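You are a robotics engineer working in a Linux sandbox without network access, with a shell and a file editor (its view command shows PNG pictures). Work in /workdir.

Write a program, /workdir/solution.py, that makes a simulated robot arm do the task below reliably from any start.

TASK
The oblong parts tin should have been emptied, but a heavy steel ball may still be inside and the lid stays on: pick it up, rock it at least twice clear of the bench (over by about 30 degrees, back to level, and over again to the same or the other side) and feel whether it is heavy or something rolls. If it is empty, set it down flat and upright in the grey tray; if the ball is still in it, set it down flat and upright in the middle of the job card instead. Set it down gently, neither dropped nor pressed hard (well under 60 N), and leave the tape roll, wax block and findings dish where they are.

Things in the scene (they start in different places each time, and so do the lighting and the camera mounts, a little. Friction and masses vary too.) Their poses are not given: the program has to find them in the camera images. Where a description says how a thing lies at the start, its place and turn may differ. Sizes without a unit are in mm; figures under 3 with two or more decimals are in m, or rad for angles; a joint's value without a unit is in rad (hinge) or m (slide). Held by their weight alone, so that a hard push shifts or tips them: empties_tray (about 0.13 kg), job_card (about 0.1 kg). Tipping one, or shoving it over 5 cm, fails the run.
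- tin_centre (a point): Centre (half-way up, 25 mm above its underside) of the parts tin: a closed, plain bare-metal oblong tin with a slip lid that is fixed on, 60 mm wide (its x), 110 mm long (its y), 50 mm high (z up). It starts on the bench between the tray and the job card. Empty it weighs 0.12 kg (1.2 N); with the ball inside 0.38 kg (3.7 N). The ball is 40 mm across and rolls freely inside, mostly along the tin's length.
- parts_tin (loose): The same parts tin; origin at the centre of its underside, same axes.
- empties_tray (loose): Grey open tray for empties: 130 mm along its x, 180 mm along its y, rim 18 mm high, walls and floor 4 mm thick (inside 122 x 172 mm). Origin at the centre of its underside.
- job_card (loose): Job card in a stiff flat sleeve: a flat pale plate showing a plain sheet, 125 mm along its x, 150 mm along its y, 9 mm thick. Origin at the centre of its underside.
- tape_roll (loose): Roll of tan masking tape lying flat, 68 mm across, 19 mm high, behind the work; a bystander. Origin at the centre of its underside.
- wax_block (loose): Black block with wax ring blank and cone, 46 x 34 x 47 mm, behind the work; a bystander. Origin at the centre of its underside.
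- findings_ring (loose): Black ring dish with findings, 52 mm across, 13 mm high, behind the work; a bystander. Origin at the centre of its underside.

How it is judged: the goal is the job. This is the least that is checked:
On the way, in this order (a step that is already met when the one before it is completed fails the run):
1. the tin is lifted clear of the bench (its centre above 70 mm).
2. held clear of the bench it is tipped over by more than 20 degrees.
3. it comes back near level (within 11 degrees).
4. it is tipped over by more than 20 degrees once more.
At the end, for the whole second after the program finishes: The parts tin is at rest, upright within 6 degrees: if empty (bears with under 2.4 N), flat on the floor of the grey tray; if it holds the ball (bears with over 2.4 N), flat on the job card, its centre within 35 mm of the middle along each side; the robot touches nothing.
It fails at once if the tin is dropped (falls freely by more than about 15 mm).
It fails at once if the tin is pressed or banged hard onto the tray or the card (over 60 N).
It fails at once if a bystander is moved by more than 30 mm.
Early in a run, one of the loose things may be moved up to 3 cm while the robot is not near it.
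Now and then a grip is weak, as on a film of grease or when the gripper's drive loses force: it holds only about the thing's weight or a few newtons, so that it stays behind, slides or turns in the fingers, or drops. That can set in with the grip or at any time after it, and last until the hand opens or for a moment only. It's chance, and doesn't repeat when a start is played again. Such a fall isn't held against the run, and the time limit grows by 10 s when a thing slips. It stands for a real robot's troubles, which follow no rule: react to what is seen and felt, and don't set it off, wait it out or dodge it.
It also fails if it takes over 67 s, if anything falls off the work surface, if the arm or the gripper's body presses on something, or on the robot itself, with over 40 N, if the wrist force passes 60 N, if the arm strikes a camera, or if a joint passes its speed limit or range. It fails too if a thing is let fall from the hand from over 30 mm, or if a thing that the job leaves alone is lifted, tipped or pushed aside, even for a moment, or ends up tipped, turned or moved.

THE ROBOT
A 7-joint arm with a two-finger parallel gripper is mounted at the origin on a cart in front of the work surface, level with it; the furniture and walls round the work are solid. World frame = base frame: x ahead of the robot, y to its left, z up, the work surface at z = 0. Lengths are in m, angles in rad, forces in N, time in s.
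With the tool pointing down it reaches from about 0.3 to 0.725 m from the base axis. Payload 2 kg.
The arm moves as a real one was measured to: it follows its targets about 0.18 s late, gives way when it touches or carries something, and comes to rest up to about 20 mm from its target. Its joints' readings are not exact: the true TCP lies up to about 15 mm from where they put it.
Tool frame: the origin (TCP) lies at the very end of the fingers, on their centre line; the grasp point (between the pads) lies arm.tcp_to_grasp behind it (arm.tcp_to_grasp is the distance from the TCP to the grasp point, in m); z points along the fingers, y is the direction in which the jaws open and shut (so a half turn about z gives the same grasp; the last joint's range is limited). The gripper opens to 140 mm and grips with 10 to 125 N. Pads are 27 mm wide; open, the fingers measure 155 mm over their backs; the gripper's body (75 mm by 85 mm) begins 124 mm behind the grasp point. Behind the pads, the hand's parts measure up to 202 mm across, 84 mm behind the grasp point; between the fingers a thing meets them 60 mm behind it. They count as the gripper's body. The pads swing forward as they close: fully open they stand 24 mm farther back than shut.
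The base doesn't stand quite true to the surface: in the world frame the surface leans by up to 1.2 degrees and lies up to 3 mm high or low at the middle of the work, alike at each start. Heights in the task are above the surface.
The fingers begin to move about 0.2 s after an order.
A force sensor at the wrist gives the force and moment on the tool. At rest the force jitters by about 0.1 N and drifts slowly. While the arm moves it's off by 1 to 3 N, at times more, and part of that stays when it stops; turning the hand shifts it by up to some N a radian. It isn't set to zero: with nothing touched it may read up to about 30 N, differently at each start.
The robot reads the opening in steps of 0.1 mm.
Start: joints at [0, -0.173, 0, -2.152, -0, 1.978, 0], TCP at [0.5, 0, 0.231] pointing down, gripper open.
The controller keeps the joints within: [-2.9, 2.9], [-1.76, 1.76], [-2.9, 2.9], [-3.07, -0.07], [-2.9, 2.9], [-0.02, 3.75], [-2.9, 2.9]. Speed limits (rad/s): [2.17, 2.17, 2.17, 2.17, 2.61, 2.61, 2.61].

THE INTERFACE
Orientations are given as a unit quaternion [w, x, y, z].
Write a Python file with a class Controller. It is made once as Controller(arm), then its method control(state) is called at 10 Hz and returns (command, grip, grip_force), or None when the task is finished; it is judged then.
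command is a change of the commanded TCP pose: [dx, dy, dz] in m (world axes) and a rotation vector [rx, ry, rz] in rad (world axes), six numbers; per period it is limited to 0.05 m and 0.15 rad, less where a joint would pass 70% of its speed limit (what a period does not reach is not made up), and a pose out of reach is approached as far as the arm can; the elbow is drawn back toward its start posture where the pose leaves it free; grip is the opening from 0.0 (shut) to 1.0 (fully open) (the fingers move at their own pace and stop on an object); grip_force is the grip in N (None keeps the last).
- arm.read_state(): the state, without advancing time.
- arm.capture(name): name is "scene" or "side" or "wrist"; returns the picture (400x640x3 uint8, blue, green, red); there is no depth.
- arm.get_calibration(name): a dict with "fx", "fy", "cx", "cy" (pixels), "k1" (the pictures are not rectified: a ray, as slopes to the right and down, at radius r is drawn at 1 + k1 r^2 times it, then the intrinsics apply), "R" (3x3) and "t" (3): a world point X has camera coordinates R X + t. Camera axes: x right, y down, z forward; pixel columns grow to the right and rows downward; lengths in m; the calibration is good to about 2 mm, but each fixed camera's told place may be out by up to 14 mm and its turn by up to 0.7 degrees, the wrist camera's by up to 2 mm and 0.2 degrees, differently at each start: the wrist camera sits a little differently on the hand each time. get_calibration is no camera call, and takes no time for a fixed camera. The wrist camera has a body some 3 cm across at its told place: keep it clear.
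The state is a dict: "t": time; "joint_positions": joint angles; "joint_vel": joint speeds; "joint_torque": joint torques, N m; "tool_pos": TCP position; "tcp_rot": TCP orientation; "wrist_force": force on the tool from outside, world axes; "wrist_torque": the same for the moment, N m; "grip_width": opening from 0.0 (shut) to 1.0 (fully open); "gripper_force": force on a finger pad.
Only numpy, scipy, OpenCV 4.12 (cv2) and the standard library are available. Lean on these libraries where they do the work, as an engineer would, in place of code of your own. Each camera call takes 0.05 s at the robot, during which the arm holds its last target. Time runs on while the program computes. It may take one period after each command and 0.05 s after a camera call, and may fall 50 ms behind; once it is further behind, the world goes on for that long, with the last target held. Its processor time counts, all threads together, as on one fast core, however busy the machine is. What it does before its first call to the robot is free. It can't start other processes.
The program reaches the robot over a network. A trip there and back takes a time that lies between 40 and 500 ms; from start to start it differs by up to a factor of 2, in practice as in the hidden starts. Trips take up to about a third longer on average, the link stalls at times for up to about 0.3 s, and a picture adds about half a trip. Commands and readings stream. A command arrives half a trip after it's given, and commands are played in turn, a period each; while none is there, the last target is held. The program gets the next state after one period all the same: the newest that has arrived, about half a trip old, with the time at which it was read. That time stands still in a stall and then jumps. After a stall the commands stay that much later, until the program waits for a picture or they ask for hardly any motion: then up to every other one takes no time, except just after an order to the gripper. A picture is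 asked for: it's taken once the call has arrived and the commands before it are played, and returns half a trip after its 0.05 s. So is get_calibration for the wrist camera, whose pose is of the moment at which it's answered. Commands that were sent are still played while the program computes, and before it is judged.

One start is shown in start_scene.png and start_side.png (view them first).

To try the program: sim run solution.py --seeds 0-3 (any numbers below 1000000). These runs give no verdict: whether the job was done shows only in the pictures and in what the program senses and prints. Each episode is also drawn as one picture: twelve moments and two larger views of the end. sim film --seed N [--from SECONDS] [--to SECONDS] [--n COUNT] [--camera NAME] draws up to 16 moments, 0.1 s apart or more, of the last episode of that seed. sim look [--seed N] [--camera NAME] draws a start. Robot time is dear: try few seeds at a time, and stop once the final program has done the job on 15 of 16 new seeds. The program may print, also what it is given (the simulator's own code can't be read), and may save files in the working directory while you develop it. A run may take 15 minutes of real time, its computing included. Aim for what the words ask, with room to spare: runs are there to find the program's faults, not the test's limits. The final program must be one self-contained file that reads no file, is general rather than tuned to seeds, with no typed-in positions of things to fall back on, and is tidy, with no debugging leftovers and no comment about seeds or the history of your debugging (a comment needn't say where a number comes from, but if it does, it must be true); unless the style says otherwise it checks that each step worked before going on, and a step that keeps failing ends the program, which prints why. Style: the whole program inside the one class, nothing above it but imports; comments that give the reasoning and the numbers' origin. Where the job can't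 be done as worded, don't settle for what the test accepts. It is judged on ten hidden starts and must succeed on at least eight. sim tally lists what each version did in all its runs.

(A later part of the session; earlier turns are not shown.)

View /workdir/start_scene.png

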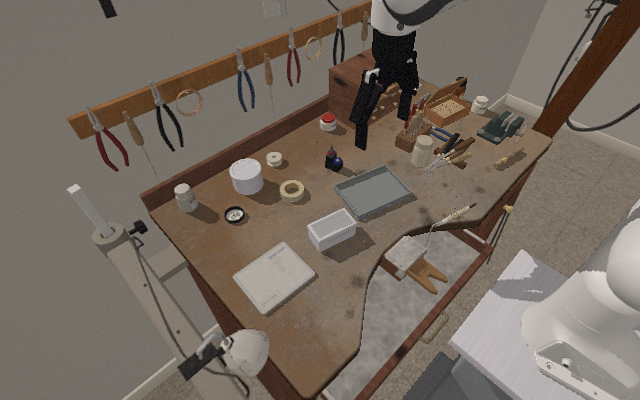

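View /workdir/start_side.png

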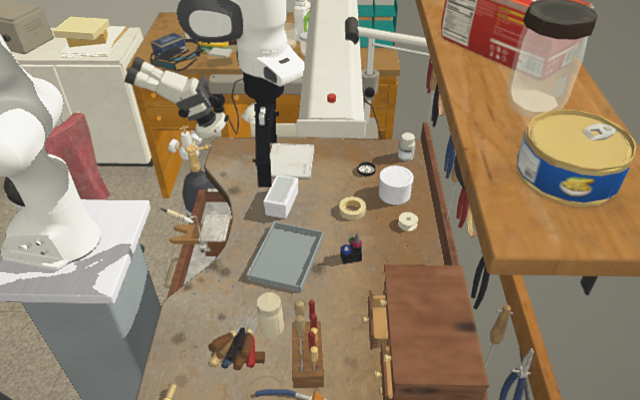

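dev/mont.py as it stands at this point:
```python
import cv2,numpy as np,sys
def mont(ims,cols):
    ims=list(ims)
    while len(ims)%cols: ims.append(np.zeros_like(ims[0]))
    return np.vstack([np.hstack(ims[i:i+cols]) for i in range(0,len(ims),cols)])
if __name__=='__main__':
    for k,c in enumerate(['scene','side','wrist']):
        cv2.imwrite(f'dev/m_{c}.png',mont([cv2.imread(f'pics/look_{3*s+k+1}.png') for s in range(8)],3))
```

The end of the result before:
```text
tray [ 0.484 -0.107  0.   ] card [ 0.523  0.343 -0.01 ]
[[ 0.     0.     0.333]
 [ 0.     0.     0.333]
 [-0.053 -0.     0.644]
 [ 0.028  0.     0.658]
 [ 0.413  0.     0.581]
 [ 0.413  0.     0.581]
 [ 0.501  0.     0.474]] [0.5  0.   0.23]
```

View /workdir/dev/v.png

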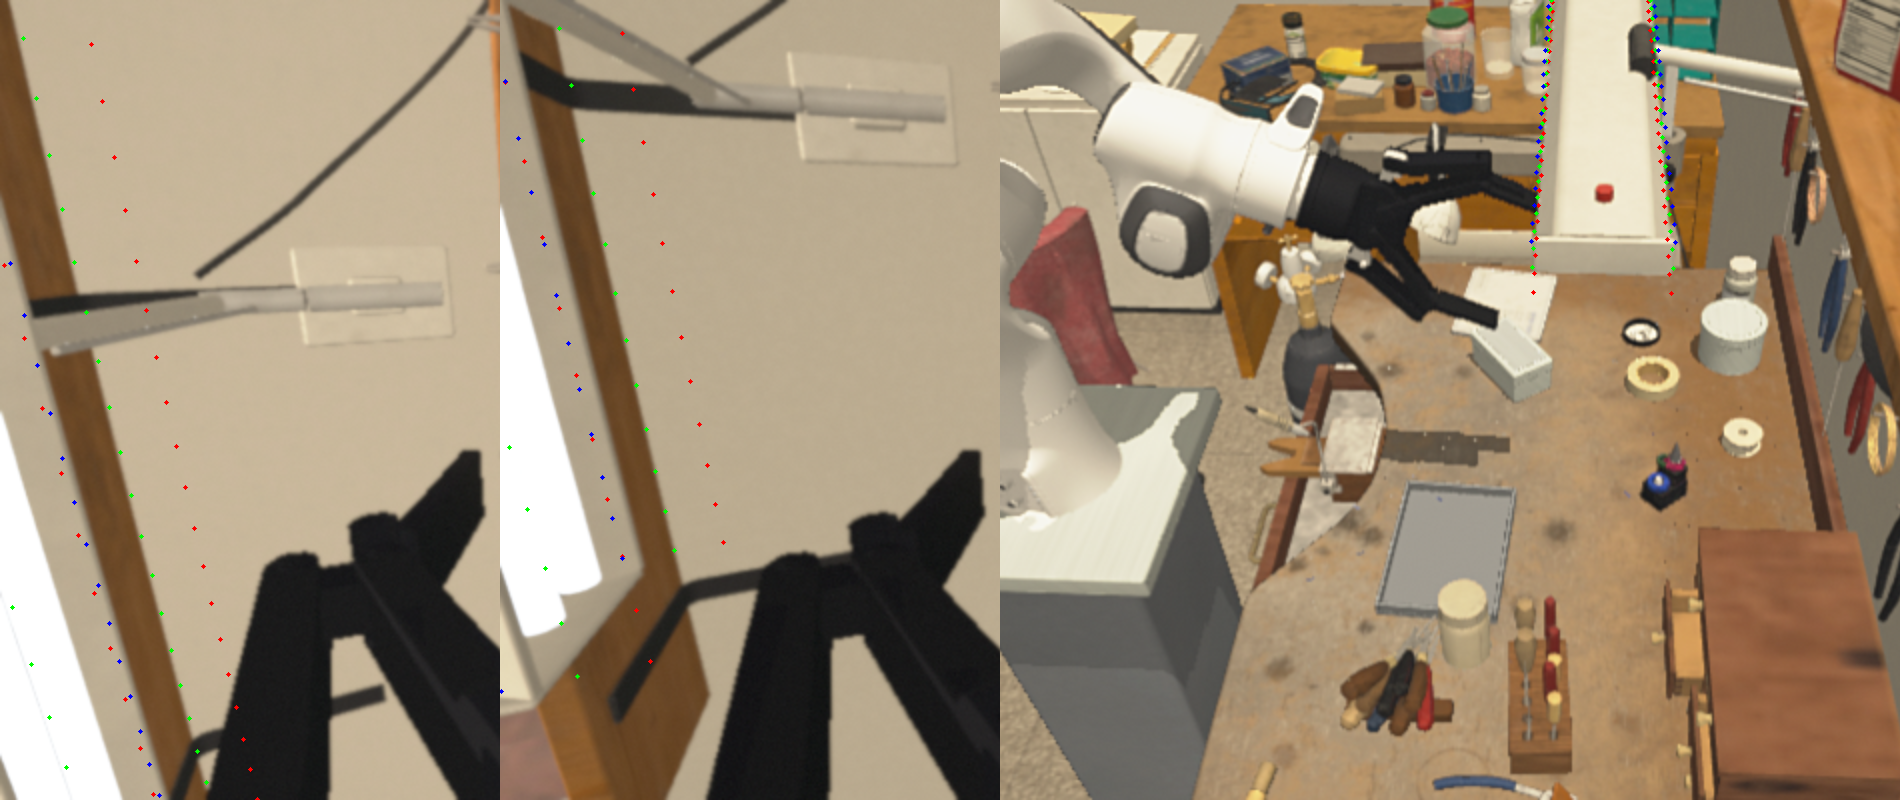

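```bash
cd /workdir; cat > solution.py <<'E'
import itertools
from types import SimpleNamespace

import cv2
import numpy as np
from scipy.optimize import differential_evolution
from scipy.spatial.transform import Rotation


class Controller:
    SIZE = {"tin": np.array([0.110, 0.060, 0.050]),
            "tray": np.array([0.180, 0.130, 0.018]),
            "card": np.array([0.150, 0.125, 0.009])}
    CORNERS = np.array(list(itertools.product((-0.5, 0.5), repeat=3)))
    EDGES = np.array([(a, b) for a, b in itertools.combinations(range(8), 2) if a ^ b in (1, 2, 4)])

    def __init__(self, arm):
        self.arm = arm

    # ---------------------------------------------------------------- vision

    def make_view(self, image, rot, pos):
        """Edge maps of one wrist picture, taken with the camera at `pos`, turned by `rot`."""
        logs = np.log(image.astype(np.float32) + 6)
        grey = cv2.cvtColor(image, cv2.COLOR_BGR2GRAY)
        warmth = logs[..., 2] - logs[..., 0]
        light = logs[..., 1]
        dark = (cv2.blur(grey, (3, 3)) < 0.3 * np.percentile(grey, 75)).astype(np.uint8)
        _, labels = cv2.connectedComponents(cv2.morphologyEx(dark, cv2.MORPH_OPEN, np.ones((5, 5))))
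        hand = np.isin(labels, labels[-1][labels[-1] > 0]).astype(np.uint8)
        hidden = cv2.dilate(hand, np.ones((7, 7)))
        maps = {}
        for scale, sigma in (("fine", 1.0), ("coarse", 2.5)):
            smooth = cv2.GaussianBlur(np.dstack([warmth, light]), (0, 0), sigma)
            slopes = [cv2.Sobel(smooth, -1, *d, scale=2.5 * sigma / 8) for d in ((1, 0), (0, 1))]
            maps[scale] = np.dstack(slopes)
        return SimpleNamespace(rot=rot, pos=pos, maps=maps, hidden=hidden,
                               warmth=cv2.blur(warmth, (15, 15)))

    def project(self, view, points):
        local = (points - view.pos) @ view.rot
        slope = local[..., :2] / np.maximum(local[..., 2:], 0.01)
        slope *= 1 + self.lens["k1"] * np.minimum((slope ** 2).sum(-1, keepdims=True), 4)
        pixels = slope * (self.lens["fx"], self.lens["fy"]) + (self.lens["cx"], self.lens["cy"])
        return pixels.astype(np.float32)

    def match(self, view, name, rots, centres, scale, colour):
        size = self.SIZE[name]
        corners = centres[:, None] + (self.CORNERS * size) @ rots.transpose(0, 2, 1)
        pixels = self.project(view, corners)
        start, end = pixels[:, self.EDGES[:, 0]], pixels[:, self.EDGES[:, 1]]
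        eye = np.einsum("nji,nj->ni", rots, view.pos - centres)
        faces = np.sign(self.CORNERS[self.EDGES].sum(1))
        facing = (faces * eye[:, None] > size / 2).sum(-1)
        along = end - start
        length = np.linalg.norm(along, axis=-1) + 1e-6
        normal = along[..., ::-1] * np.float32((1, -1)) / length[..., None]
        normal *= np.sign((normal * (start - pixels.mean(1, keepdims=True))).sum(-1, keepdims=True))
        count = 16 if scale == "fine" else 6
        steps = ((np.arange(count) + 0.5) / count).astype(np.float32)[:, None]
        samples = (start[:, :, None] + along[:, :, None] * steps).reshape(len(centres), -1, 2)
        slopes = cv2.remap(view.maps[scale], samples, None, cv2.INTER_LINEAR).reshape(-1, 12, count, 4)
        seen = cv2.remap(view.hidden, samples, None, cv2.INTER_NEAREST, borderValue=1).reshape(-1, 12, count) == 0
        nx, ny = normal[..., :1], normal[..., 1:]
        out = []
        for channel, weight in ((0, length * (facing == 1)), (1, length * (facing >= 1))):
            gx, gy = slopes[..., channel], slopes[..., channel + 2]
            across, astray = gx * nx + gy * ny, np.abs(gx * ny - gy * nx)
            step = np.maximum((np.abs(across) if channel else across) - astray, 0)
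            evidence = np.where(seen, step / (step + (0.15 if channel else 0.1)), 0.25)
            out.append((evidence.mean(-1) * weight).sum(-1) / weight.sum(-1))
        return colour * out[0] + (1 - colour) * out[1]

    def fit(self, view, name, pose_of, grid, reach, colour):
        rough = self.match(view, name, *pose_of(grid), "coarse", colour)
        best = grid[rough.argmax()]
        result = differential_evolution(
            lambda p: -self.match(view, name, *pose_of(p.T), "fine", colour),
            np.c_[best - reach, best + reach], x0=best, popsize=10, maxiter=25, tol=0,
            polish=False, vectorized=True, updating="deferred", rng=0)
        return result.x, -result.fun

    def locate(self, view, name, spots, base, headings, colour=1.0):
        height = base + self.SIZE[name][2] / 2

        def pose_of(p):
            centres = np.c_[p[:, :2], np.full(len(p), height)]
            ray = view.pos - centres
            return (Rotation.from_euler("z", p[:, 2]).as_matrix(),
                    centres + ray * p[:, 3:] / ray[:, 2:])

        grid = np.array([(x, y, h, 0) for x, y in spots for h in headings])
        p, score = self.fit(view, name, pose_of, grid, np.array([0.009, 0.009, 0.12, 0.022]), colour)
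        return SimpleNamespace(centre=pose_of(p[None])[1][0], heading=p[2], score=score)

    def grey_spots(self, view):
        x, y = np.meshgrid(np.arange(0.3, 0.73, 0.01), np.arange(-0.6, 0.6, 0.01))
        points = np.c_[x.ravel(), y.ravel(), np.full(x.size, 0.02)]
        points = points[np.hypot(points[:, 0], points[:, 1]) < 0.725]
        pixels = self.project(view, points)[None]
        warmth = cv2.remap(view.warmth, pixels, None, cv2.INTER_LINEAR, borderValue=9)[0]
        return points[warmth < np.percentile(warmth[warmth < 9], 45), :2]
E
cat > dev/t1.py <<'E'
import sys,pickle,time,numpy as np,cv2
sys.path.insert(0,'..');from solution import Controller
from mont import mont
cv2.setNumThreads(1)
np.set_printoptions(precision=3,suppress=True)
cal=pickle.load(open('probe.pkl','rb'))[1][2][2]
c=Controller(None);c.lens=cal
for s in range(4):
    im=cv2.imread(f'looks/w{s}.png');t=time.process_time()
    v=c.make_view(im,cal['R'].T,-cal['R'].T@cal['t']);print(time.process_time()-t)
    sp=c.grey_spots(v);print(len(sp))
    for n in c.SIZE:
        t=time.process_time();print(n,c.locate(v,n,sp,0,np.arange(0,3.14,.175)),time.process_time()-t)
E
cd dev; OMP_NUM_THREADS=1 python3 t1.py
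```

```text
0.020173127000000013
1617
tin namespace(centre=array([0.52 , 0.108, 0.026]), heading=np.float64(0.834112381993532), score=np.float64(0.5738937854766846)) 0.31501889099999997
tray namespace(centre=array([0.496, 0.335, 0.   ]), heading=np.float64(1.5874660854310156), score=np.float64(0.6931887865066528)) 0.226376452
card namespace(centre=array([0.492, 0.329, 0.026]), heading=np.float64(1.585746117442819), score=np.float64(0.553141713142395)) 0.23390729099999996
0.01613437800000006
1617
tin namespace(centre=array([0.524, 0.323, 0.04 ]), heading=np.float64(3.0125509371154378), score=np.float64(0.5022162795066833)) 0.21157693700000002
tray namespace(centre=array([ 0.491, -0.114,  0.023]), heading=np.float64(1.5020788588950786), score=np.float64(0.6467523574829102)) 0.22631565300000012
card namespace(centre=array([ 0.534,  0.339, -0.002]), heading=np.float64(1.4248282373944747), score=np.float64(0.5895087122917175)) 0.21436509399999992
0.013711480999999859
1617
tin namespace(centre=array([0.457, 0.083, 0.025]), heading=np.float64(0.868672168504169), score=np.float64(0.6349491477012634)) 0.26827416000000004
tray namespace(centre=array([ 0.523,  0.32 , -0.013]), heading=np.float64(1.5627751978428557), score=np.float64(0.5157508850097656)) 0.2380138490000001
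card namespace(centre=array([ 0.521,  0.328, -0.001]), heading=np.float64(1.5660377674910217), score=np.float64(0.7008276581764221)) 0.24060412499999995
0.015216384999999999
1617
tin namespace(centre=array([0.505, 0.138, 0.02 ]), heading=np.float64(1.7146358485911946), score=np.float64(0.6171749234199524)) 0.2844975449999998
tray namespace(centre=array([0.562, 0.34 , 0.001]), heading=np.float64(1.6530776537118803), score=np.float64(0.6761194467544556)) 0.23302485799999983
card namespace(centre=array([ 0.509, -0.086,  0.019]), heading=np.float64(1.8398920337128917), score=np.float64(0.5619390606880188)) 0.22134320099999982
```

```bash
cd /workdir; cat >> solution.py <<'E'

    def outside(self, spots, name, plate, margin):
        turn = Rotation.from_euler("z", plate.heading).as_matrix()[:2, :2]
        return (np.abs((spots - plate.centre[:2]) @ turn) > self.SIZE[name][:2] / 2 + margin).any(-1)

    def survey(self, view):
        spots = self.grey_spots(view)
        headings = np.arange(0, np.pi, np.pi / 18)
        pairs = []
        for a, b in itertools.permutations(("tray", "card")):
            first = self.locate(view, a, spots, 0, headings)
            second = self.locate(view, b, spots[self.outside(spots, a, first, 0.1)], 0, headings)
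            pairs.append({a: first, b: second})
        found = max(pairs, key=lambda pair: sum(f.score for f in pair.values()))
        tray, card = found["tray"], found["card"]
        middle, gap = (tray.centre + card.centre)[:2] / 2, np.linalg.norm(tray.centre - card.centre)
        free = (self.outside(spots, "tray", tray, 0.015) & self.outside(spots, "card", card, 0.015)
                & (np.linalg.norm(spots - middle, axis=1) < gap / 2))
        found["tin"] = self.locate(view, "tin", spots[free], 0, headings, colour=0.75)
        return found
E
cat > dev/t1.py <<'E'
import sys,pickle,time,numpy as np,cv2
sys.path.insert(0,'..');from solution import Controller
from scipy.spatial.transform import Rotation as Rot
from mont import mont
cv2.setNumThreads(1)
np.set_printoptions(precision=3,suppress=True)
cal=pickle.load(open('probe.pkl','rb'))[1][2][2]
c=Controller(None);c.lens=cal
o=[]
for s in range(48):
    im=cv2.imread(f'looks/w{s}.png');t=time.process_time()
    v=c.make_view(im,cal['R'].T,-cal['R'].T@cal['t'])
    f=c.survey(v)
    print(s,'%.2f'%(time.process_time()-t),*[f'{n} {f[n].centre} {np.degrees(f[n].heading):.0f} {f[n].score:.2f}' for n in c.SIZE])
    im[v.hidden>0]=im[v.hidden>0]//2+np.uint8((60,0,0))
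    for n,col in zip(c.SIZE,((0,0,255),(0,255,0),(255,0,0))):
        P=c.project(v,f[n].centre+Rot.from_euler('z',f[n].heading).apply(c.CORNERS*c.SIZE[n]))
        for a,b in c.EDGES: cv2.line(im,tuple((P[a]*16).astype(int)),tuple((P[b]*16).astype(int)),col,1,cv2.LINE_AA,4)
    o.append(im[90:280,140:640])
cv2.imwrite('v.png',mont(o,4))
E
cd dev; OMP_NUM_THREADS=1 python3 t1.py
```

View /workdir/dev/v.png

```text
0 0.95 tin [0.52  0.108 0.026] 48 0.59 tray [0.496 0.335 0.001] 91 0.69 card [ 0.514 -0.1    0.018] 76 0.56
1 0.88 tin [0.551 0.197 0.017] 125 0.40 tray [ 0.491 -0.114  0.024] 86 0.65 card [ 0.534  0.339 -0.003] 82 0.59
2 0.93 tin [0.457 0.083 0.025] 50 0.65 tray [ 0.522 -0.136  0.022] 95 0.54 card [ 0.521  0.328 -0.001] 90 0.70
3 0.84 tin [0.505 0.137 0.02 ] 98 0.59 tray [0.562 0.34  0.001] 95 0.68 card [ 0.509 -0.086  0.018] 106 0.56
4 0.82 tin [0.533 0.145 0.022] 65 0.57 tray [ 0.539 -0.087  0.019] 104 0.62 card [ 0.603  0.323 -0.01 ] 105 0.59
5 0.88 tin [0.523 0.13  0.016] 77 0.57 tray [ 0.572 -0.111  0.021] 89 0.60 card [ 0.56   0.325 -0.005] 81 0.71
6 0.86 tin [0.499 0.135 0.02 ] 82 0.64 tray [0.547 0.309 0.005] 79 0.71 card [ 0.587 -0.129  0.021] 76 0.59
7 0.95 tin [0.451 0.066 0.026] 118 0.60 tray [ 0.494 -0.141  0.021] 75 0.57 card [ 0.615  0.323 -0.005] 101 0.57
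8 0.83 tin [0.54  0.094 0.025] 111 0.65 tray [ 0.505 -0.093  0.022] 91 0.64 card [ 0.503  0.323 -0.002] 75 0.71
9 0.79 tin [0.528 0.086 0.023] 112 0.56 tray [0.597 0.297 0.004] 96 0.52 card [ 0.537 -0.101  0.017] 99 0.56
10 0.82 tin [0.593 0.135 0.015] 61 0.49 tray [ 0.51  -0.022  0.015] 98 0.64 card [ 0.548  0.334 -0.006] 102 0.71
11 0.86 tin [0.525 0.139 0.016] 44 0.59 tray [0.509 0.344 0.001] 90 0.70 card [ 0.507 -0.043  0.015] 79 0.61
12 0.89 tin [0.515 0.138 0.025] 129 0.59 tray [ 0.514 -0.139  0.022] 99 0.57 card [ 0.526  0.316 -0.004] 105 0.71
13 0.84 tin [0.521 0.166 0.022] 63 0.60 tray [ 0.62   0.343 -0.001] 85 0.51 card [ 0.486 -0.091  0.017] 78 0.59
14 0.84 tin [0.519 0.066 0.025] 119 0.55 tray [ 0.523 -0.136  0.022] 94 0.57 card [ 0.539  0.282 -0.002] 103 0.58
15 0.86 tin [0.541 0.14  0.019] 61 0.51 tray [0.549 0.317 0.003] 80 0.66 card [ 0.58  -0.029  0.017] 103 0.62
16 0.85 tin [0.481 0.129 0.02 ] 82 0.59 tray [0.595 0.331 0.001] 78 0.55 card [ 0.497 -0.137  0.019] 82 0.58
17 0.95 tin [0.494 0.079 0.024] 74 0.65 tray [ 0.446 -0.148  0.023] 93 0.59 card [ 0.538  0.307 -0.   ] 88 0.70
18 0.83 tin [0.538 0.123 0.017] 69 0.59 tray [0.475 0.269 0.007] 75 0.70 card [ 0.584 -0.122  0.02 ] 84 0.55
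19 0.79 tin [0.515 0.103 0.024] 54 0.53 tray [0.545 0.256 0.003] 87 0.59 card [ 0.48  -0.113  0.017] 75 0.63
20 0.84 tin [0.475 0.136 0.021] 101 0.56 tray [0.548 0.313 0.005] 72 0.70 card [ 0.563 -0.122  0.021] 93 0.52
21 0.76 tin [0.569 0.104 0.024] 42 0.59 tray [0.563 0.304 0.004] 78 0.64 card [ 0.526 -0.067  0.015] 94 0.63
22 0.81 tin [0.573 0.139 0.015] 64 0.57 tray [ 0.541 -0.04   0.018] 104 0.64 card [ 0.578  0.348 -0.005] 87 0.70
23 0.84 tin [0.537 0.164 0.022] 56 0.56 tray [0.54  0.338 0.004] 96 0.66 card [ 0.587 -0.071  0.017] 95 0.60
24 0.80 tin [0.475 0.076 0.021] 93 0.66 tray [ 0.487 -0.117  0.022] 83 0.67 card [ 0.549  0.276 -0.004] 88 0.62
25 0.86 tin [0.506 0.107 0.02 ] 79 0.62 tray [ 0.517 -0.051  0.02 ] 99 0.61 card [ 0.46   0.314 -0.002] 77 0.66
26 0.86 tin [0.525 0.069 0.025] 106 0.56 tray [ 0.507 -0.088  0.022] 101 0.60 card [ 0.469  0.238 -0.   ] 104 0.64
27 0.83 tin [0.514 0.126 0.021] 70 0.59 tray [ 0.595 -0.063  0.02 ] 82 0.63 card [ 0.561  0.34  -0.004] 103 0.71
28 0.91 tin [0.503 0.179 0.016] 118 0.58 tray [ 0.591 -0.07   0.019] 91 0.63 card [ 0.576  0.319 -0.006] 106 0.62
29 0.83 tin [0.514 0.081 0.023] 69 0.57 tray [0.514 0.297 0.004] 87 0.69 card [ 0.48  -0.104  0.019] 83 0.58
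30 0.82 tin [0.458 0.157 0.017] 112 0.58 tray [ 0.536 -0.041  0.02 ] 98 0.64 card [ 0.581  0.356 -0.007] 93 0.68
31 0.78 tin [0.572 0.142 0.017] 87 0.55 tray [ 0.485 -0.006  0.017] 82 0.61 card [ 0.509  0.322 -0.002] 90 0.69
32 0.81 tin [0.465 0.159 0.021] 86 0.60 tray [ 0.531  0.331 -0.001] 77 0.68 card [ 0.481 -0.088  0.019] 103 0.61
33 0.90 tin [0.52  0.153 0.018] 78 0.62 tray [ 0.427  0.325 -0.   ] 72 0.72 card [ 0.535 -0.123  0.019] 74 0.58
34 0.77 tin [0.453 0.174 0.017] 99 0.66 tray [ 0.61   0.312 -0.002] 76 0.54 card [ 0.456 -0.023  0.014] 83 0.62
35 0.93 tin [0.514 0.162 0.017] 125 0.65 tray [ 0.564 -0.095  0.019] 92 0.59 card [ 0.447  0.347 -0.007] 78 0.68
36 0.84 tin [0.484 0.141 0.018] 82 0.66 tray [0.498 0.318 0.001] 89 0.71 card [ 0.455 -0.109  0.016] 94 0.63
37 0.82 tin [0.548 0.076 0.027] 107 0.61 tray [ 0.511 -0.141  0.021] 97 0.56 card [ 0.497  0.323 -0.004] 94 0.68
38 0.86 tin [0.524 0.1   0.021] 100 0.58 tray [ 0.497 -0.063  0.022] 86 0.64 card [ 0.552  0.312 -0.004] 94 0.68
39 0.85 tin [0.489 0.163 0.02 ] 82 0.65 tray [ 0.538 -0.114  0.021] 106 0.63 card [ 0.48   0.335 -0.005] 82 0.68
40 0.77 tin [0.543 0.112 0.021] 50 0.58 tray [ 0.55  -0.078  0.019] 99 0.59 card [ 0.435  0.297 -0.004] 85 0.67
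41 0.93 tin [0.548 0.136 0.022] 112 0.57 tray [ 0.585 -0.107  0.024] 74 0.63 card [ 0.576  0.356 -0.002] 92 0.69
42 0.86 tin [0.521 0.133 0.02 ] 107 0.57 tray [0.562 0.32  0.002] 74 0.68 card [ 0.585 -0.037  0.015] 84 0.64
43 0.92 tin [0.511 0.073 0.029] 115 0.57 tray [0.496 0.279 0.004] 105 0.72 card [ 0.552 -0.126  0.017] 105 0.56
44 0.87 tin [0.466 0.135 0.023] 141 0.61 tray [ 0.529 -0.063  0.023] 103 0.63 card [ 0.51   0.348 -0.003] 101 0.69
45 0.95 tin [0.532 0.088 0.023] 102 0.63 tray [0.593 0.331 0.003] 102 0.63 card [ 0.588 -0.113  0.018] 76 0.57
46 0.83 tin [0.523 0.089 0.022] 99 0.56 tray [0.54  0.273 0.005] 76 0.65 card [ 0.516 -0.125  0.018] 101 0.60
47 0.83 tin [0.541 0.162 0.022] 58 0.44 tray [0.53  0.325 0.002] 97 0.68 card [ 0.496 -0.049  0.015] 74 0.56
```

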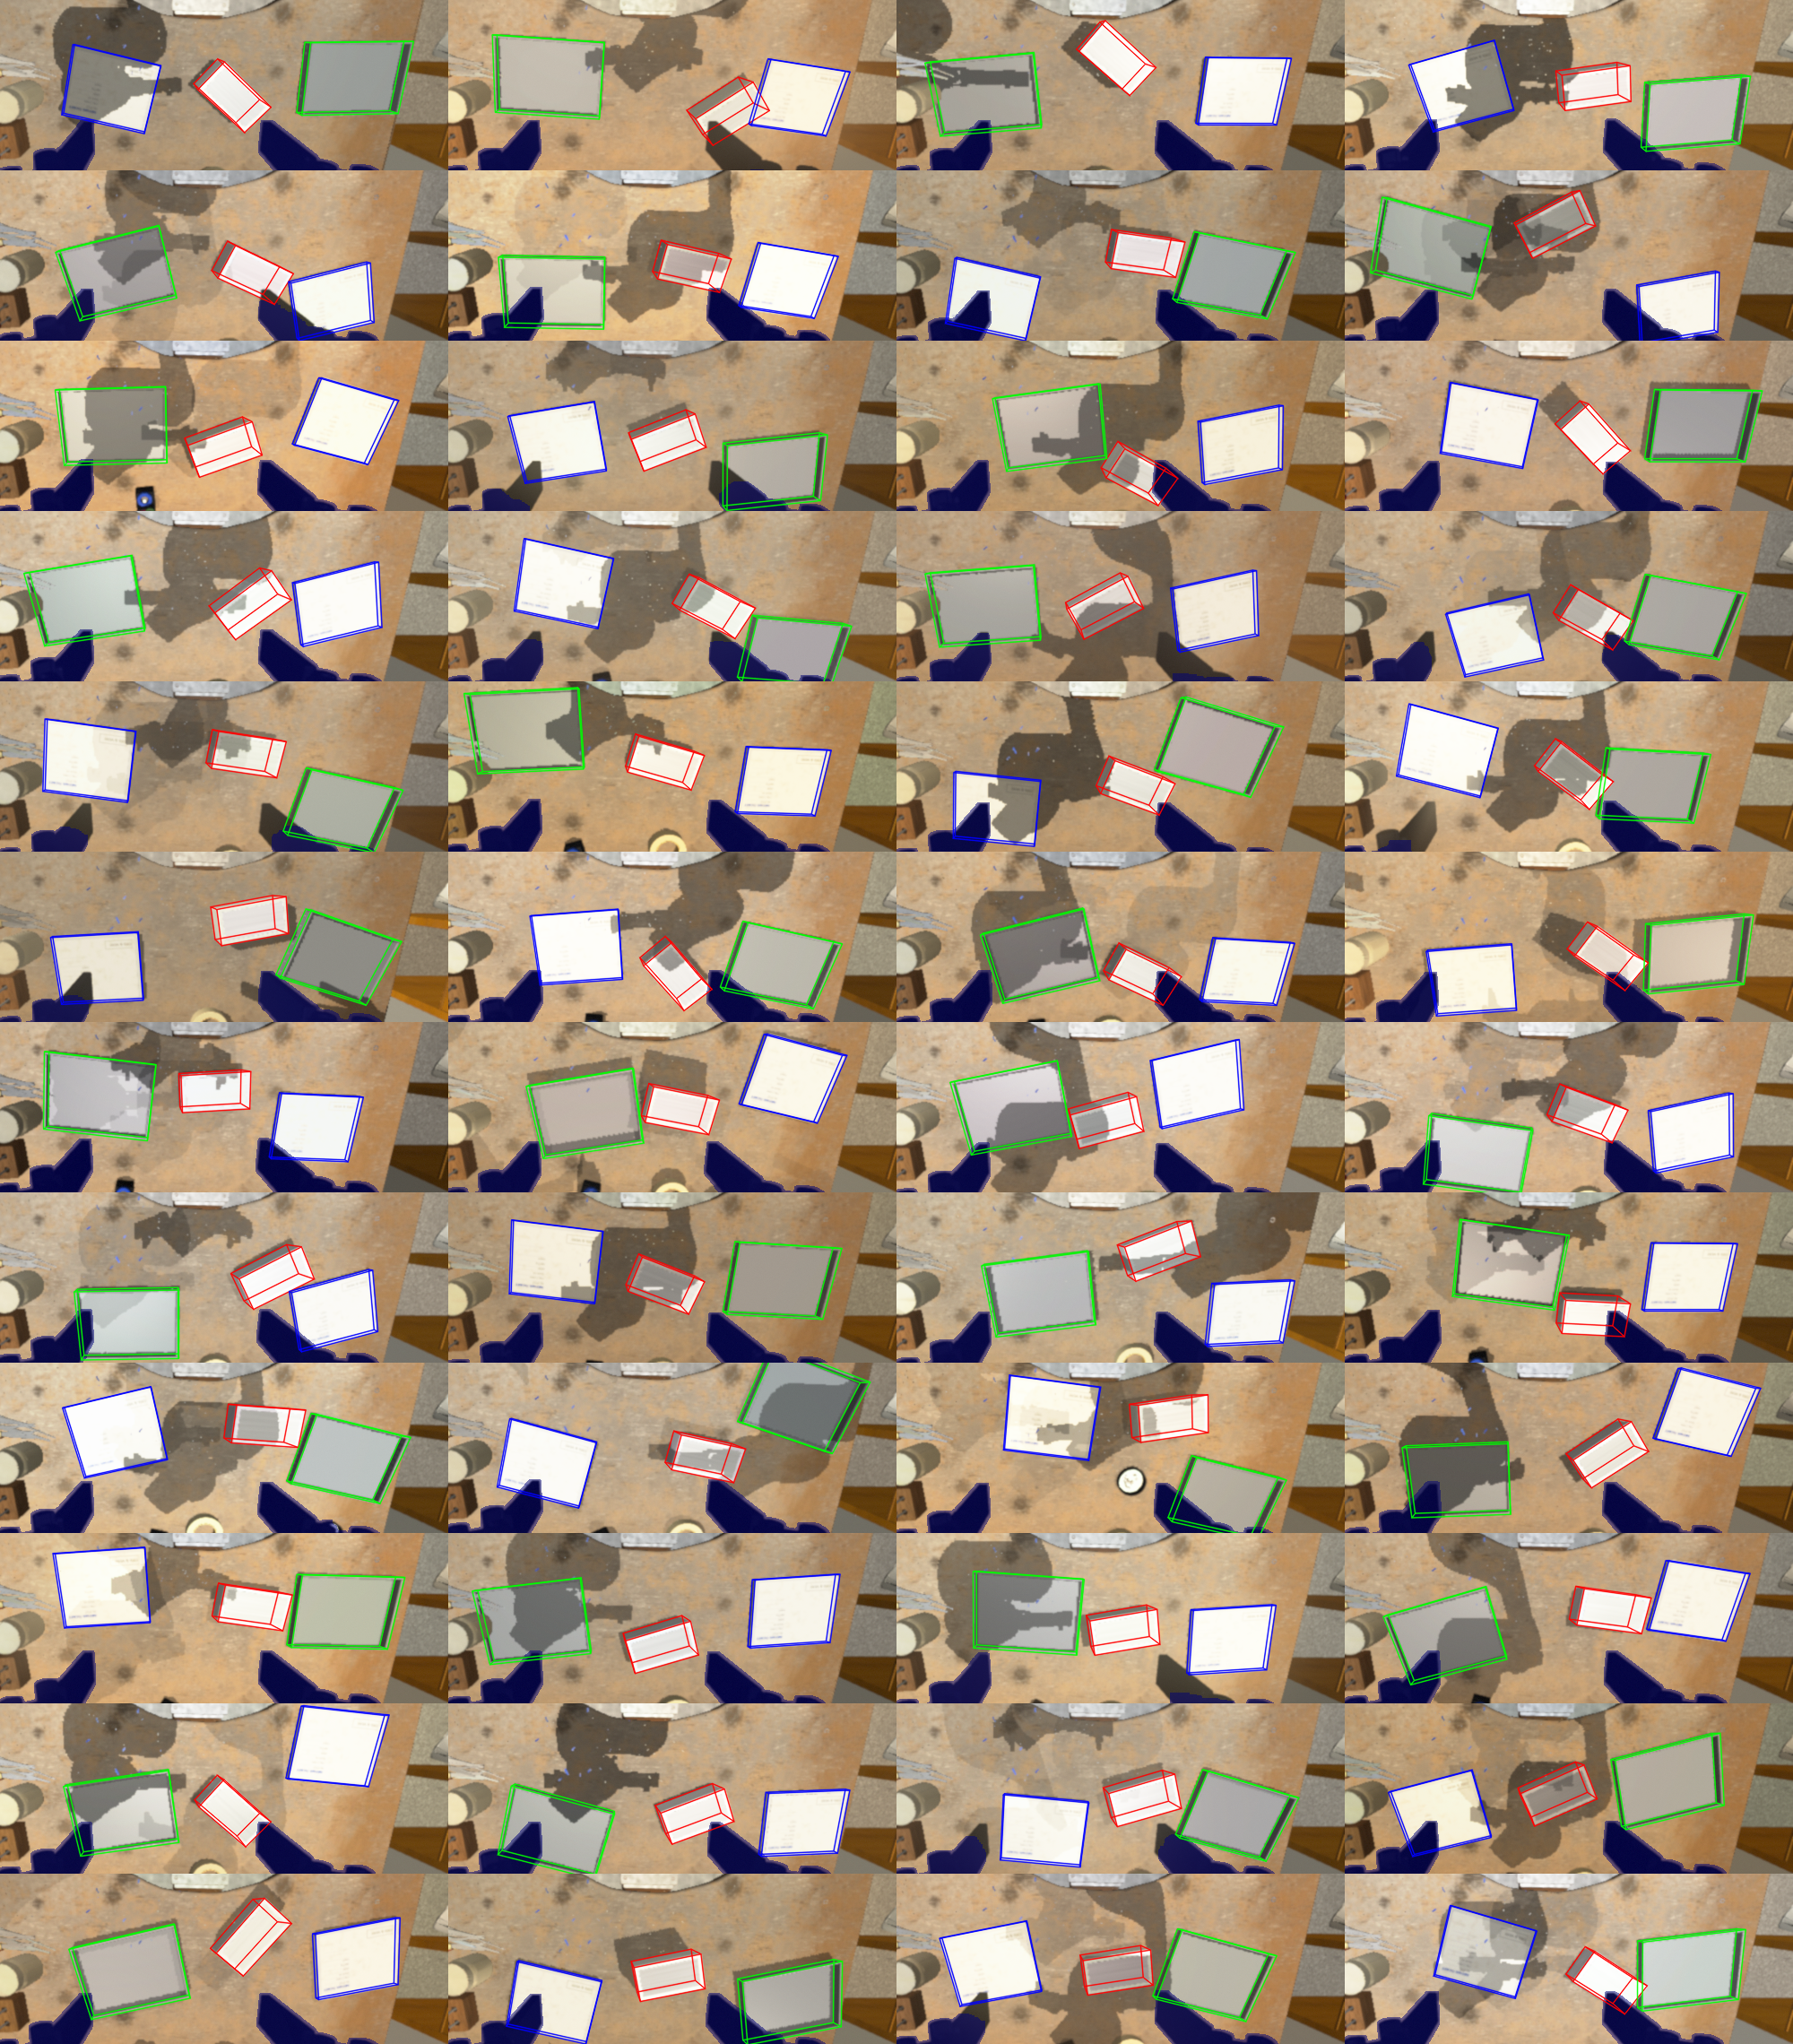

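```bash
cd /workdir; python3 - <<'E'
s=open('solution.py').read()
s=s.replace('''        self.arm = arm
''','''        self.arm = arm
        self.state = None
        self.history = []
        self.opening = 1.0
        self.grip_force = 60.0
        self.holding = False
        self.steps = self.job()

    class Setback(Exception):
        pass

    def control(self, state):
        self.note(state)
        command = next(self.steps, None)
        return None if command is None else (command, self.opening, self.grip_force)

    def note(self, state):
        self.state = SimpleNamespace(
            t=state["t"], pos=np.array(state["tool_pos"]),
            rot=Rotation.from_quat(state["tcp_rot"], scalar_first=True),
            force=np.array(state["wrist_force"]), torque=np.array(state["wrist_torque"]),
            width=state["grip_width"] * 0.14)
        if not self.history or self.state.t > self.history[-1].t:
            self.history.append(self.state)

    def job(self):
        self.goal_pos, self.goal_rot = self.state.pos, self.state.rot
        home = self.state.pos
        asked = self.state.t
        self.lens = self.arm.get_calibration("wrist")
        self.note(self.arm.read_state())
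        self.trip = max(self.state.t - asked, 0.1)
        rot = np.array(self.lens["R"]).T
        self.mount_rot = self.state.rot.inv().as_matrix() @ rot
        self.mount_pos = self.state.rot.inv().apply(-rot @ self.lens["t"] - self.state.pos)
        found = self.survey(self.look())
        print(self.state.t, self.trip, found)
        tin = found["tin"]
        floor = tin.centre[2] - 0.025
        self.opening = 0.1 / 0.14
        rot = self.down(tin.heading, tin.centre)
        yield from self.move([min(tin.centre[0], home[0]), tin.centre[1], floor + 0.085], rot)
        yield from self.move([*tin.centre[:2], floor + 0.085], rot)
        yield from self.rest()
        view = self.look()
        tin = self.locate(view, "tin", self.around(tin.centre, 0.048), floor, tin.heading + np.arange(-4, 5) * 0.12, 0.75)
        print(self.state.t, tin)
        floor = tin.centre[2] - 0.025
        rot = self.down(tin.heading, tin.centre)
        yield from self.move([*tin.centre[:2], floor + 0.06], rot)
        yield from self.trim()
        yield from self.move([*tin.centre[:2], floor + 0.012], rot, 0.06)
        yield from self.trim()
        yield from self.hold(2)
        tare = self.mean_force(0.35)
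        print(self.state.t, 'at grasp', self.state.pos - self.goal_pos, self.held_pose(self.look()))
        self.opening = 0
        yield from self.hold(12)
        print(self.state.t, 'closed', self.state.width, self.mean_force(.2) - tare)
        z0 = self.state.pos[2]
        yield from self.move([*tin.centre[:2], floor + 0.04], rot, 0.06)
        yield from self.rest()
        yield from self.hold(2)
        print(self.state.t, 'lift', self.state.pos[2] - z0, self.mean_force(0.35) - tare, self.held_pose(self.look()))
        yield from self.move([*tin.centre[:2], floor + 0.085], rot, 0.08)
        yield from self.rest()
        weight = (tare - self.mean_force(0.35))[2]
        print(self.state.t, 'high', self.state.pos[2] - z0, self.mean_force(0.35) - tare)
        t0 = self.state.t
        for tilt in (0.58, 0.02, -0.58, -0.02):
            yield from self.move(self.goal_pos, rot * Rotation.from_euler("y", tilt), turn=0.55)
            yield from self.rest()
            yield from self.hold(2)
            rel = (rot.inv() * self.state.rot).as_rotvec()
            print(self.state.t, 'rock', rel, self.state.pos - self.goal_pos, self.mean_force(.35) - tare,
                  rot.inv().apply(np.mean([s.torque for s in self.history[-4:]], 0)))
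        held = self.held_pose(self.look())
        print(self.state.t, held)
        name = "card" if weight > 2.4 else "tray"
        target = found[name]
        rot = self.down(target.heading, target.centre)
        yield from self.move([*target.centre[:2], floor + 0.075], rot)
        yield from self.rest()
        view = self.look()
        print(self.held_pose(view, 0.3))
        self.hide_tin(view, held)
        target = self.locate(view, name, self.around(target.centre, 0.048), floor, target.heading + np.arange(-3, 4) * 0.1)
        print(self.state.t, name, target)
        base = target.centre[2] - self.SIZE[name][2] / 2
        top = 0.009 if name == "card" else 0.004
        rot = self.down(target.heading, target.centre)
        yield from self.move([*target.centre[:2], floor + 0.05], rot)
        yield from self.trim()
        yield from self.move([*target.centre[:2], max(z0, base + 0.012) + top + 0.012], rot, 0.05)
        yield from self.rest()
        tare = self.mean_force(0.25)
        for _ in range(40):
            yield from self.step(self.goal_pos - (0, 0, 0.0012), rot)
            if self.state.force[2] - tare[2] > weight + 4:
                break
        yield from self.rest()
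        print(self.state.t, 'contact', self.state.pos[2] - z0 - top, self.state.pos[2] - base - top + held.centre[2] + 0.025,
              self.state.pos - self.goal_pos, self.mean_force(0.2) - tare)
        self.opening = 0.085 / 0.14
        yield from self.hold(8)
        yield from self.move([*target.centre[:2], base + 0.085], rot, 0.08)
        yield from self.rest()
        view = self.look()
        print(self.state.t, self.locate(view, "tin", self.around(target.centre, 0.048), base + top, target.heading + np.arange(-3, 4) * 0.1, 0))

    # ---------------------------------------------------------------- motion

    @staticmethod
    def down(heading, place):
        lowest = np.arctan2(place[1], place[0]) - 0.55
        return Rotation.from_euler("xz", (np.pi, lowest + (heading - lowest) % np.pi))

    def step(self, pos, rot):
        command = np.r_[pos - self.goal_pos, (rot * self.goal_rot.inv()).as_rotvec()]
        self.goal_pos, self.goal_rot = pos, rot
        yield command

    def hold(self, periods):
        for _ in range(periods):
            yield np.zeros(6)

    def move(self, pos, rot, speed=0.18, turn=0.8):
        start_pos, start_rot = self.goal_pos, self.goal_rot
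        shift, twist = pos - start_pos, (rot * start_rot.inv()).as_rotvec()
        seconds = max(np.linalg.norm(shift) / speed, np.linalg.norm(twist) / turn)
        periods = int(np.ceil(10 * seconds)) + 1
        for u in np.arange(1, periods + 1) / periods:
            u = u * u * (3 - 2 * u)
            yield from self.step(start_pos + u * shift, Rotation.from_rotvec(u * twist) * start_rot)

    def rest(self):
        played = self.state.t + self.trip + 0.3
        while self.state.t < played + 1.5:
            earlier = self.history[max(-3, -len(self.history))]
            if (self.state.t >= played and np.linalg.norm(self.state.pos - earlier.pos) < 0.001
                    and (self.state.rot * earlier.rot.inv()).magnitude() < 0.008):
                return
            yield from self.hold(1)

    def trim(self):
        yield from self.rest()
        for _ in range(2):
            miss = np.r_[self.goal_pos - self.state.pos, (self.goal_rot * self.state.rot.inv()).as_rotvec()]
            print('   miss', miss)
            if np.linalg.norm(miss[:3]) < 0.005 and np.linalg.norm(miss[3:]) < 0.035:
                return
            yield miss / 2
            yield miss / 2
            yield from self.rest()

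    def mean_force(self, seconds):
        return np.mean([s.force for s in self.history if s.t > self.state.t - seconds], axis=0)
''')
s+='''
    def look(self):
        image = self.arm.capture("wrist")
        self.note(self.arm.read_state())
        tool = self.state
        return self.make_view(image, tool.rot.as_matrix() @ self.mount_rot, tool.pos + tool.rot.apply(self.mount_pos))

    @staticmethod
    def around(centre, reach):
        steps = np.arange(-reach, reach + 1e-6, 0.006)
        return np.array(list(itertools.product(steps, steps))) + centre[:2]

    def held_pose(self, view, colour=0.6):
        tool = self.state

        def pose_of(p):
            return ((tool.rot * Rotation.from_euler("y", p[:, 3])).as_matrix(), tool.pos + tool.rot.apply(p[:, :3]))

        grid = np.array(list(itertools.product(np.arange(-0.03, 0.031, 0.005), [0],
                                               np.arange(-0.028, 0.028, 0.005), np.arange(-1.3, 1.31, 0.1))))
        p, score = self.fit(view, "tin", pose_of, grid, np.array([0.006, 0.004, 0.008, 0.12]), colour)
        return SimpleNamespace(centre=p[:3], pitch=p[3], score=score)

    def hide_tin(self, view, held):
        corners = Rotation.from_euler("y", held.pitch).apply(self.CORNERS * (self.SIZE["tin"] + 0.006)) + held.centre
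        pixels = self.project(view, self.state.pos + self.state.rot.apply(corners))
        cv2.fillConvexPoly(view.hidden, cv2.convexHull(pixels.astype(np.int32)), 1)
'''
open('solution.py','w').write(s)
E
cat > dev/wrap.py <<'E'
import sys
src=open('solution.py').read()
extra=open(sys.argv[1]).read() if len(sys.argv)>1 else ''
open('dev/run.py','w').write(src+'''
import pickle,time,os
np.set_printoptions(precision=4,suppress=True,linewidth=220,legacy='1.25')
Base=Controller
class Controller(Base):
    def __init__(s,arm):
        s.raw=[];s.pics=[];s.fits=[];s.id='%d'%(time.time()*10%1e7);print('id',s.id);super().__init__(arm)
    def make_view(s,image,rot,pos):
        v=super().make_view(image,rot,pos);v.k=len(s.pics);s.pics.append((image,rot,pos,s.state));return v
    def fit(s,view,name,pose_of,*a,**k):
        p,sc=super().fit(view,name,pose_of,*a,**k);s.fits.append((view.k,name,pose_of(p[None]),sc));return p,sc
    def dump(s):
        pickle.dump((s.raw,s.pics,s.fits,s.lens),open('dev/logs/%s.pkl'%s.id,'wb'))
    def control(s,st):
        try: r=super().control(st)
        except Exception: s.dump(); raise
        s.raw.append((st,r,s.goal_pos))
        if r is None: s.dump()
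        return r
'''+extra)
E
cat > dev/show.py <<'E'
import sys,pickle,numpy as np,cv2
sys.path.insert(0,'.');sys.path.insert(0,'dev');from solution import Controller
from mont import mont
c=Controller(None);o=[]
cols=int(sys.argv[1]);sel=sys.argv[2]
for id in sys.argv[3:]:
    raw,pics,fits,c.lens=pickle.load(open(f'dev/logs/{id}.pkl','rb'))
    for k in (range(len(pics)) if sel=='all' else [int(i)%len(pics) for i in sel.split(',')]):
        im,rot,pos,st=pics[k];v=c.make_view(im,rot,pos);im=im.copy();y=15
        im[v.hidden>0]=im[v.hidden>0]//2+np.uint8((60,0,0))
        cv2.putText(im,f'{id} t={st.t:.1f}',(100,y),0,.5,(0,255,255),1)
        for kk,n,(R,p),sc in fits:
            if kk!=k: continue
            col=dict(tin=(0,0,255),tray=(0,255,0),card=(255,0,0))[n];y+=15
            P=c.project(v,p[0]+(c.CORNERS*c.SIZE[n])@R[0].T)
            for q in P: cv2.circle(im,tuple((q*16).astype(int)),36,col,-1,cv2.LINE_AA,4)
            cv2.putText(im,f'{n} {sc:.2f}',(100,y),0,.5,col,1)
        o.append(im[:,90:570])
cv2.imwrite('dev/v.png',mont(o,cols))
E
mkdir -p dev/logs; python3 dev/wrap.py; sim run dev/run.py --seeds 0-3
```

```text
seed 0: ran (35.87 s, 1.34 s of it while the program computed)
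  peaks (forces smoothed over 0.04 s; joint_speed as a share of its limit): {'wrist_N': 10.7, 'joint_speed': 0.66}
  printed:
    id 2139314
    0.4083 0.1 {'tray': namespace(centre=array([0.4961, 0.335 , 0.0007]), heading=1.5872615079674945, score=0.6935253739356995), 'card': namespace(centre=array([ 0.514 , -0.0995,  0.0187]), heading=1.3293169713077029, score=0.557151198387146), 'tin': namespace(centre=array([0.5204, 0.1084, 0.026 ]), heading=0.8359581942110241, score=0.593732476234436)}
    4.0333 namespace(centre=array([0.5166, 0.1137, 0.029 ]), heading=0.8340459057309596, score=0.5784844756126404)
       miss [ 0.004  -0.0005  0.0013 -0.002  -0.0195  0.0053]
       miss [ 0.0034 -0.001   0.001  -0.0034 -0.0194  0.0061]
    6.725 at grasp [-0.0034  0.0009 -0.001 ] namespace(centre=array([ 0.0017,  0.0008, -0.014 ]), pitch=0.018020455998071547, score=0.5615216493606567)
    8.3083 closed 0.058322 [-0.1761  0.275   0.3917]
    9.8083 lift 0.014101703841540546 [-0.1284 -0.1547 -4.0115] namespace(centre=array([ 0.0019, -0.    , -0.0129]), pitch=0.01698080924648812, score=0.46294575929641724)
    11.4833 high 0.06069246501015203 [-0.4202 -0.0213 -3.9547]
    13.6917 rock [0.0293 0.5527 0.0071] [-0.0037 -0.0012 -0.0155] [-0.0419 -0.0413 -3.1769] [-0.1253 -1.8074 -0.0465]
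    15.7833 rock [ 0.0078  0.0356 -0.0124] [-0.0027  0.0014 -0.0104] [-0.1295 -0.1543 -3.8603] [-0.0709 -0.0114  0.0032]
    18.2 rock [ 0.0054 -0.5569 -0.0127] [ 0.0023  0.0028 -0.0137] [-0.5965 -0.236  -4.3998] [-0.0565  1.9152  0.0581]
    20.2917 rock [ 0.0062 -0.0557  0.0102] [-0.0018 -0.003  -0.0108] [ 0.111  -0.0944 -4.011 ] [-0.0602  0.1656  0.0095]
    20.6167 namespace(centre=array([ 0.0019, -0.0001, -0.013 ]), pitch=0.017566551600788974, score=0.4547617435455322)
    namespace(centre=array([0.0179, 0.0009, 0.0095]), pitch=0.17811926172993134, score=0.3415370583534241)
    23.4417 card namespace(centre=array([ 0.5129, -0.0954,  0.0164]), heading=1.3303015148280728, score=0.40421175956726074)
       miss [ 0.0086  0.0009  0.0084  0.0048 -0.0358  0.0042]
       miss [-0.0022  0.0006  0.0051  0.0005 -0.0039  0.0067]
    31.35 contact 0.0046901457803876275 0.02065942573569548 [-0.0009  0.0016  0.0243] [-2.5451  0.9717 11.3369]
    34.3917 namespace(centre=array([ 0.5278, -0.121 ,  0.0676]), heading=1.339645329108017, score=0.35102522373199463)
seed 1: ran (36.63 s, 1.25 s of it while the program computed)
  peaks (forces smoothed over 0.04 s; joint_speed as a share of its limit): {'wrist_N': 8.68, 'joint_speed': 0.41}
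  printed:
    id 2139314
    0.4167 0.1 {'tray': namespace(centre=array([ 0.4909, -0.1143,  0.0234]), heading=1.5027981971892566, score=0.6472582817077637), 'card': namespace(centre=array([ 0.534 ,  0.339 , -0.0025]), heading=1.4246560206550294, score=0.5892941355705261), 'tin': namespace(centre=array([0.5511, 0.1971, 0.0172]), heading=2.188747029522601, score=0.39595741033554077)}
    5.825 namespace(centre=array([0.5406, 0.2028, 0.0255]), heading=2.185615820234325, score=0.534757137298584)
       miss [ 0.0027 -0.0018  0.0016 -0.0052 -0.0197  0.0016]
       miss [ 0.0052 -0.0002  0.002  -0.0005 -0.0277  0.0028]
       miss [-0.0021 -0.0026  0.0014 -0.0058 -0.0034  0.0014]
    9.2917 at grasp [ 0.0021  0.0025 -0.0014] namespace(centre=array([ 0.0005, -0.0032, -0.016 ]), pitch=-0.0020733575000372005, score=0.5122092962265015)
    10.9 closed 0.058685 [0.3163 0.0825 0.3449]
    12.4083 lift 0.02161535457250867 [ 0.053  -0.179  -1.1483] namespace(centre=array([ 0.0006,  0.0008, -0.0145]), pitch=0.005070186163810106, score=0.43915313482284546)
    14.275 high 0.06727097776307427 [ 0.0197  0.0107 -0.817 ]
    16.6667 rock [-0.0181  0.5467  0.0149] [ 0.0045 -0.0031 -0.0067] [ 0.8401 -1.47   -0.6358] [-0.047  -1.4215 -0.0091]
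    18.9667 rock [ 0.004   0.031  -0.0128] [ 0.0032  0.0028 -0.006 ] [ 0.2876  0.0294 -1.0912] [-0.1224 -0.1969  0.0014]
    21.2583 rock [-0.0159 -0.568  -0.0232] [ 0.0017  0.0039 -0.0066] [-0.5557  0.8932 -2.6665] [-0.094   1.3222  0.0281]
    23.575 rock [-0.0157 -0.0467  0.0049] [ 0.0022 -0.0035 -0.0045] [ 0.1823  0.1254 -1.2503] [-0.0919  0.0098  0.0001]
    23.9083 namespace(centre=array([ 0.0005,  0.001 , -0.0148]), pitch=0.0007934414788275806, score=0.4450935125350952)
    namespace(centre=array([ 0.0011,  0.0009, -0.0136]), pitch=0.0158028448042688, score=0.38986942172050476)
    26.8 tray namespace(centre=array([ 0.4822, -0.1274,  0.0198]), heading=1.5015215697019142, score=0.4623572528362274)
       miss [ 0.0013  0.0007  0.0009  0.0204 -0.0093  0.0006]
    32.2417 contact 0.005970539861170507 0.016828858099197923 [ 0.0021 -0.0008  0.0126] [-2.14   -0.0505  7.852 ]
    35.2 namespace(centre=array([ 0.4859, -0.1293,  0.0357]), heading=1.4886578185592017, score=0.5382367372512817)
seed 2: ran (32.55 s, 1.33 s of it while the program computed)
  peaks (forces smoothed over 0.04 s; joint_speed as a share of its limit): {'wrist_N': 12.13, 'joint_speed': 0.55}
  printed:
    id 2139315
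    0.4167 0.1833 {'card': namespace(centre=array([ 0.5214,  0.3283, -0.0015]), heading=1.5680821358472319, score=0.7015366554260254), 'tray': namespace(centre=array([ 0.5217, -0.1356,  0.0222]), heading=1.6576761449032134, score=0.5403084754943848), 'tin': namespace(centre=array([0.4573, 0.0831, 0.0247]), heading=0.8698491865050305, score=0.6448111534118652)}
    3.5667 namespace(centre=array([0.4543, 0.0871, 0.028 ]), heading=0.877224651228324, score=0.6081035137176514)
       miss [ 0.0035  0.0019  0.0002  0.0054 -0.0184  0.0131]
       miss [ 0.0037  0.0001  0.0004  0.0021 -0.0186  0.0112]
    6.275 at grasp [-0.0037 -0.0001 -0.0004] namespace(centre=array([ 0.0025,  0.001 , -0.0139]), pitch=0.02648539347283145, score=0.5852122902870178)
    7.8083 closed 0.058443 [-0.3442  0.2037  2.349 ]
    9.225 lift 0.01912549232200497 [ 0.1737 -0.1725 -1.5394] namespace(centre=array([ 0.0027, -0.    , -0.0129]), pitch=0.020620689899448992, score=0.4693283438682556)
    10.8333 high 0.0651082978784149 [ 0.0981  0.0762 -1.3695]
    12.9333 rock [0.026 0.562 0.008] [-0.0025 -0.0007 -0.0074] [-0.1724 -0.6769 -0.9119] [-0.0169 -1.3143  0.0181]
    15.0333 rock [ 0.0029  0.0401 -0.014 ] [-0.0015  0.0042 -0.0055] [ 0.0081  0.0053 -1.3101] [ 0.0179 -0.0898 -0.0003]
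    17.4333 rock [ 0.0043 -0.5576 -0.0116] [ 0.0017  0.0026 -0.0093] [-0.0303  0.0479 -2.1523] [ 0.0358  1.3551 -0.0006]
    19.6167 rock [ 0.0066 -0.0493  0.0098] [-0.0008 -0.0018 -0.0047] [ 0.0311  0.014  -1.5483] [0.0213 0.1451 0.0078]
    20.0 namespace(centre=array([ 0.003 , -0.0001, -0.012 ]), pitch=0.028290209868716998, score=0.45232129096984863)
    namespace(centre=array([ 0.0082, -0.0009, -0.0035]), pitch=0.15434309844693694, score=0.4019738733768463)
    22.4917 tray namespace(centre=array([ 0.5199, -0.1312,  0.0197]), heading=1.6583327887124397, score=0.4252058267593384)
       miss [ 0.0073  0.0001  0.0045  0.0012 -0.0312  0.0048]
       miss [-0.0023  0.0013  0.0026  0.0029 -0.0035  0.005 ]
    28.1 contact 0.006168330111181074 0.023854259335188734 [0.003  0.0002 0.0133] [-1.6309  0.2978  7.7613]
    31.15 namespace(centre=array([ 0.5215, -0.1281,  0.0319]), heading=1.6568533428790417, score=0.49030348658561707)
seed 3: ran (33.85 s, 1.34 s of it while the program computed)
  peaks (forces smoothed over 0.04 s; joint_speed as a share of its limit): {'wrist_N': 10.15, 'joint_speed': 0.39}
  printed:
    id 2139314
    0.3 0.1 {'tray': namespace(centre=array([0.5621, 0.3395, 0.0008]), heading=1.6530614012092733, score=0.6766165494918823), 'card': namespace(centre=array([ 0.5092, -0.0863,  0.0187]), heading=1.8389021307462838, score=0.5627001523971558), 'tin': namespace(centre=array([0.5052, 0.1375, 0.02  ]), heading=1.7139180776172467, score=0.5858290195465088)}
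    4.4917 namespace(centre=array([0.4984, 0.1407, 0.0286]), heading=1.7104219589478222, score=0.5663262605667114)
       miss [ 0.0044  0.0002  0.0009  0.0015 -0.0245  0.0045]
       miss [ 0.0046 -0.0002  0.0013 -0.0005 -0.0245  0.0053]
    7.0917 at grasp [-0.0046  0.0001 -0.0013] namespace(centre=array([ 0.0004,  0.003 , -0.015 ]), pitch=-0.0038137757879867394, score=0.5578621625900269)
    8.6083 closed 0.058322 [-0.605  -0.1019  1.0118]
    10.0167 lift 0.014114907752130052 [-0.1074  0.0848 -4.0264] namespace(centre=array([ 0.0008,  0.0002, -0.0139]), pitch=-0.019681732912651802, score=0.44752752780914307)
    11.65 high 0.060492017332885784 [-0.3367  0.0539 -3.7511]
    13.95 rock [0.011  0.5516 0.0113] [-0.0052 -0.0062 -0.0137] [-0.1161 -0.0748 -3.7109] [-0.1427 -1.7707 -0.0073]
    16.0333 rock [ 0.038   0.0369 -0.0127] [-0.0046  0.0019 -0.0114] [-0.0179  0.0699 -3.9408] [-0.2801 -0.1184  0.0076]
    18.4417 rock [ 0.0088 -0.5502 -0.0142] [-0.0045  0.0041 -0.0142] [-0.0957 -0.0708 -4.1763] [-0.1625  1.6858  0.0214]
    20.55 rock [ 0.0357 -0.0404  0.0109] [-0.002  -0.0045 -0.0115] [-0.2217  0.036  -3.9683] [-0.2365 -0.0042 -0.0055]
    20.9333 namespace(centre=array([ 0.0008,  0.0002, -0.0125]), pitch=-0.012232533918300245, score=0.4414118528366089)
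    namespace(centre=array([ 0.0007, -0.0002, -0.0127]), pitch=0.0020947892741429164, score=0.37242788076400757)
    23.15 card namespace(centre=array([ 0.5085, -0.0821,  0.0164]), heading=1.844043728129931, score=0.4560982584953308)
       miss [ 0.01    0.0009  0.0092  0.0066 -0.0397  0.0097]
       miss [-0.0021  0.0006  0.0044 -0.0001 -0.0036  0.001 ]
    29.525 contact 0.004282489295016243 0.020056196374093317 [0.0051 0.0003 0.0195] [-1.4987  0.2828 10.4109]
    32.4417 namespace(centre=array([ 0.5377, -0.0958,  0.0477]), heading=1.8431337430547092, score=0.39967647194862366)
seed 0 drawn, picture: /workdir/pics/film_6_0.png
seed 1 drawn, picture: /workdir/pics/film_6_1.png
seed 2 drawn, picture: /workdir/pics/film_6_2.png
seed 3 drawn, picture: /workdir/pics/film_6_3.png
4 run
```

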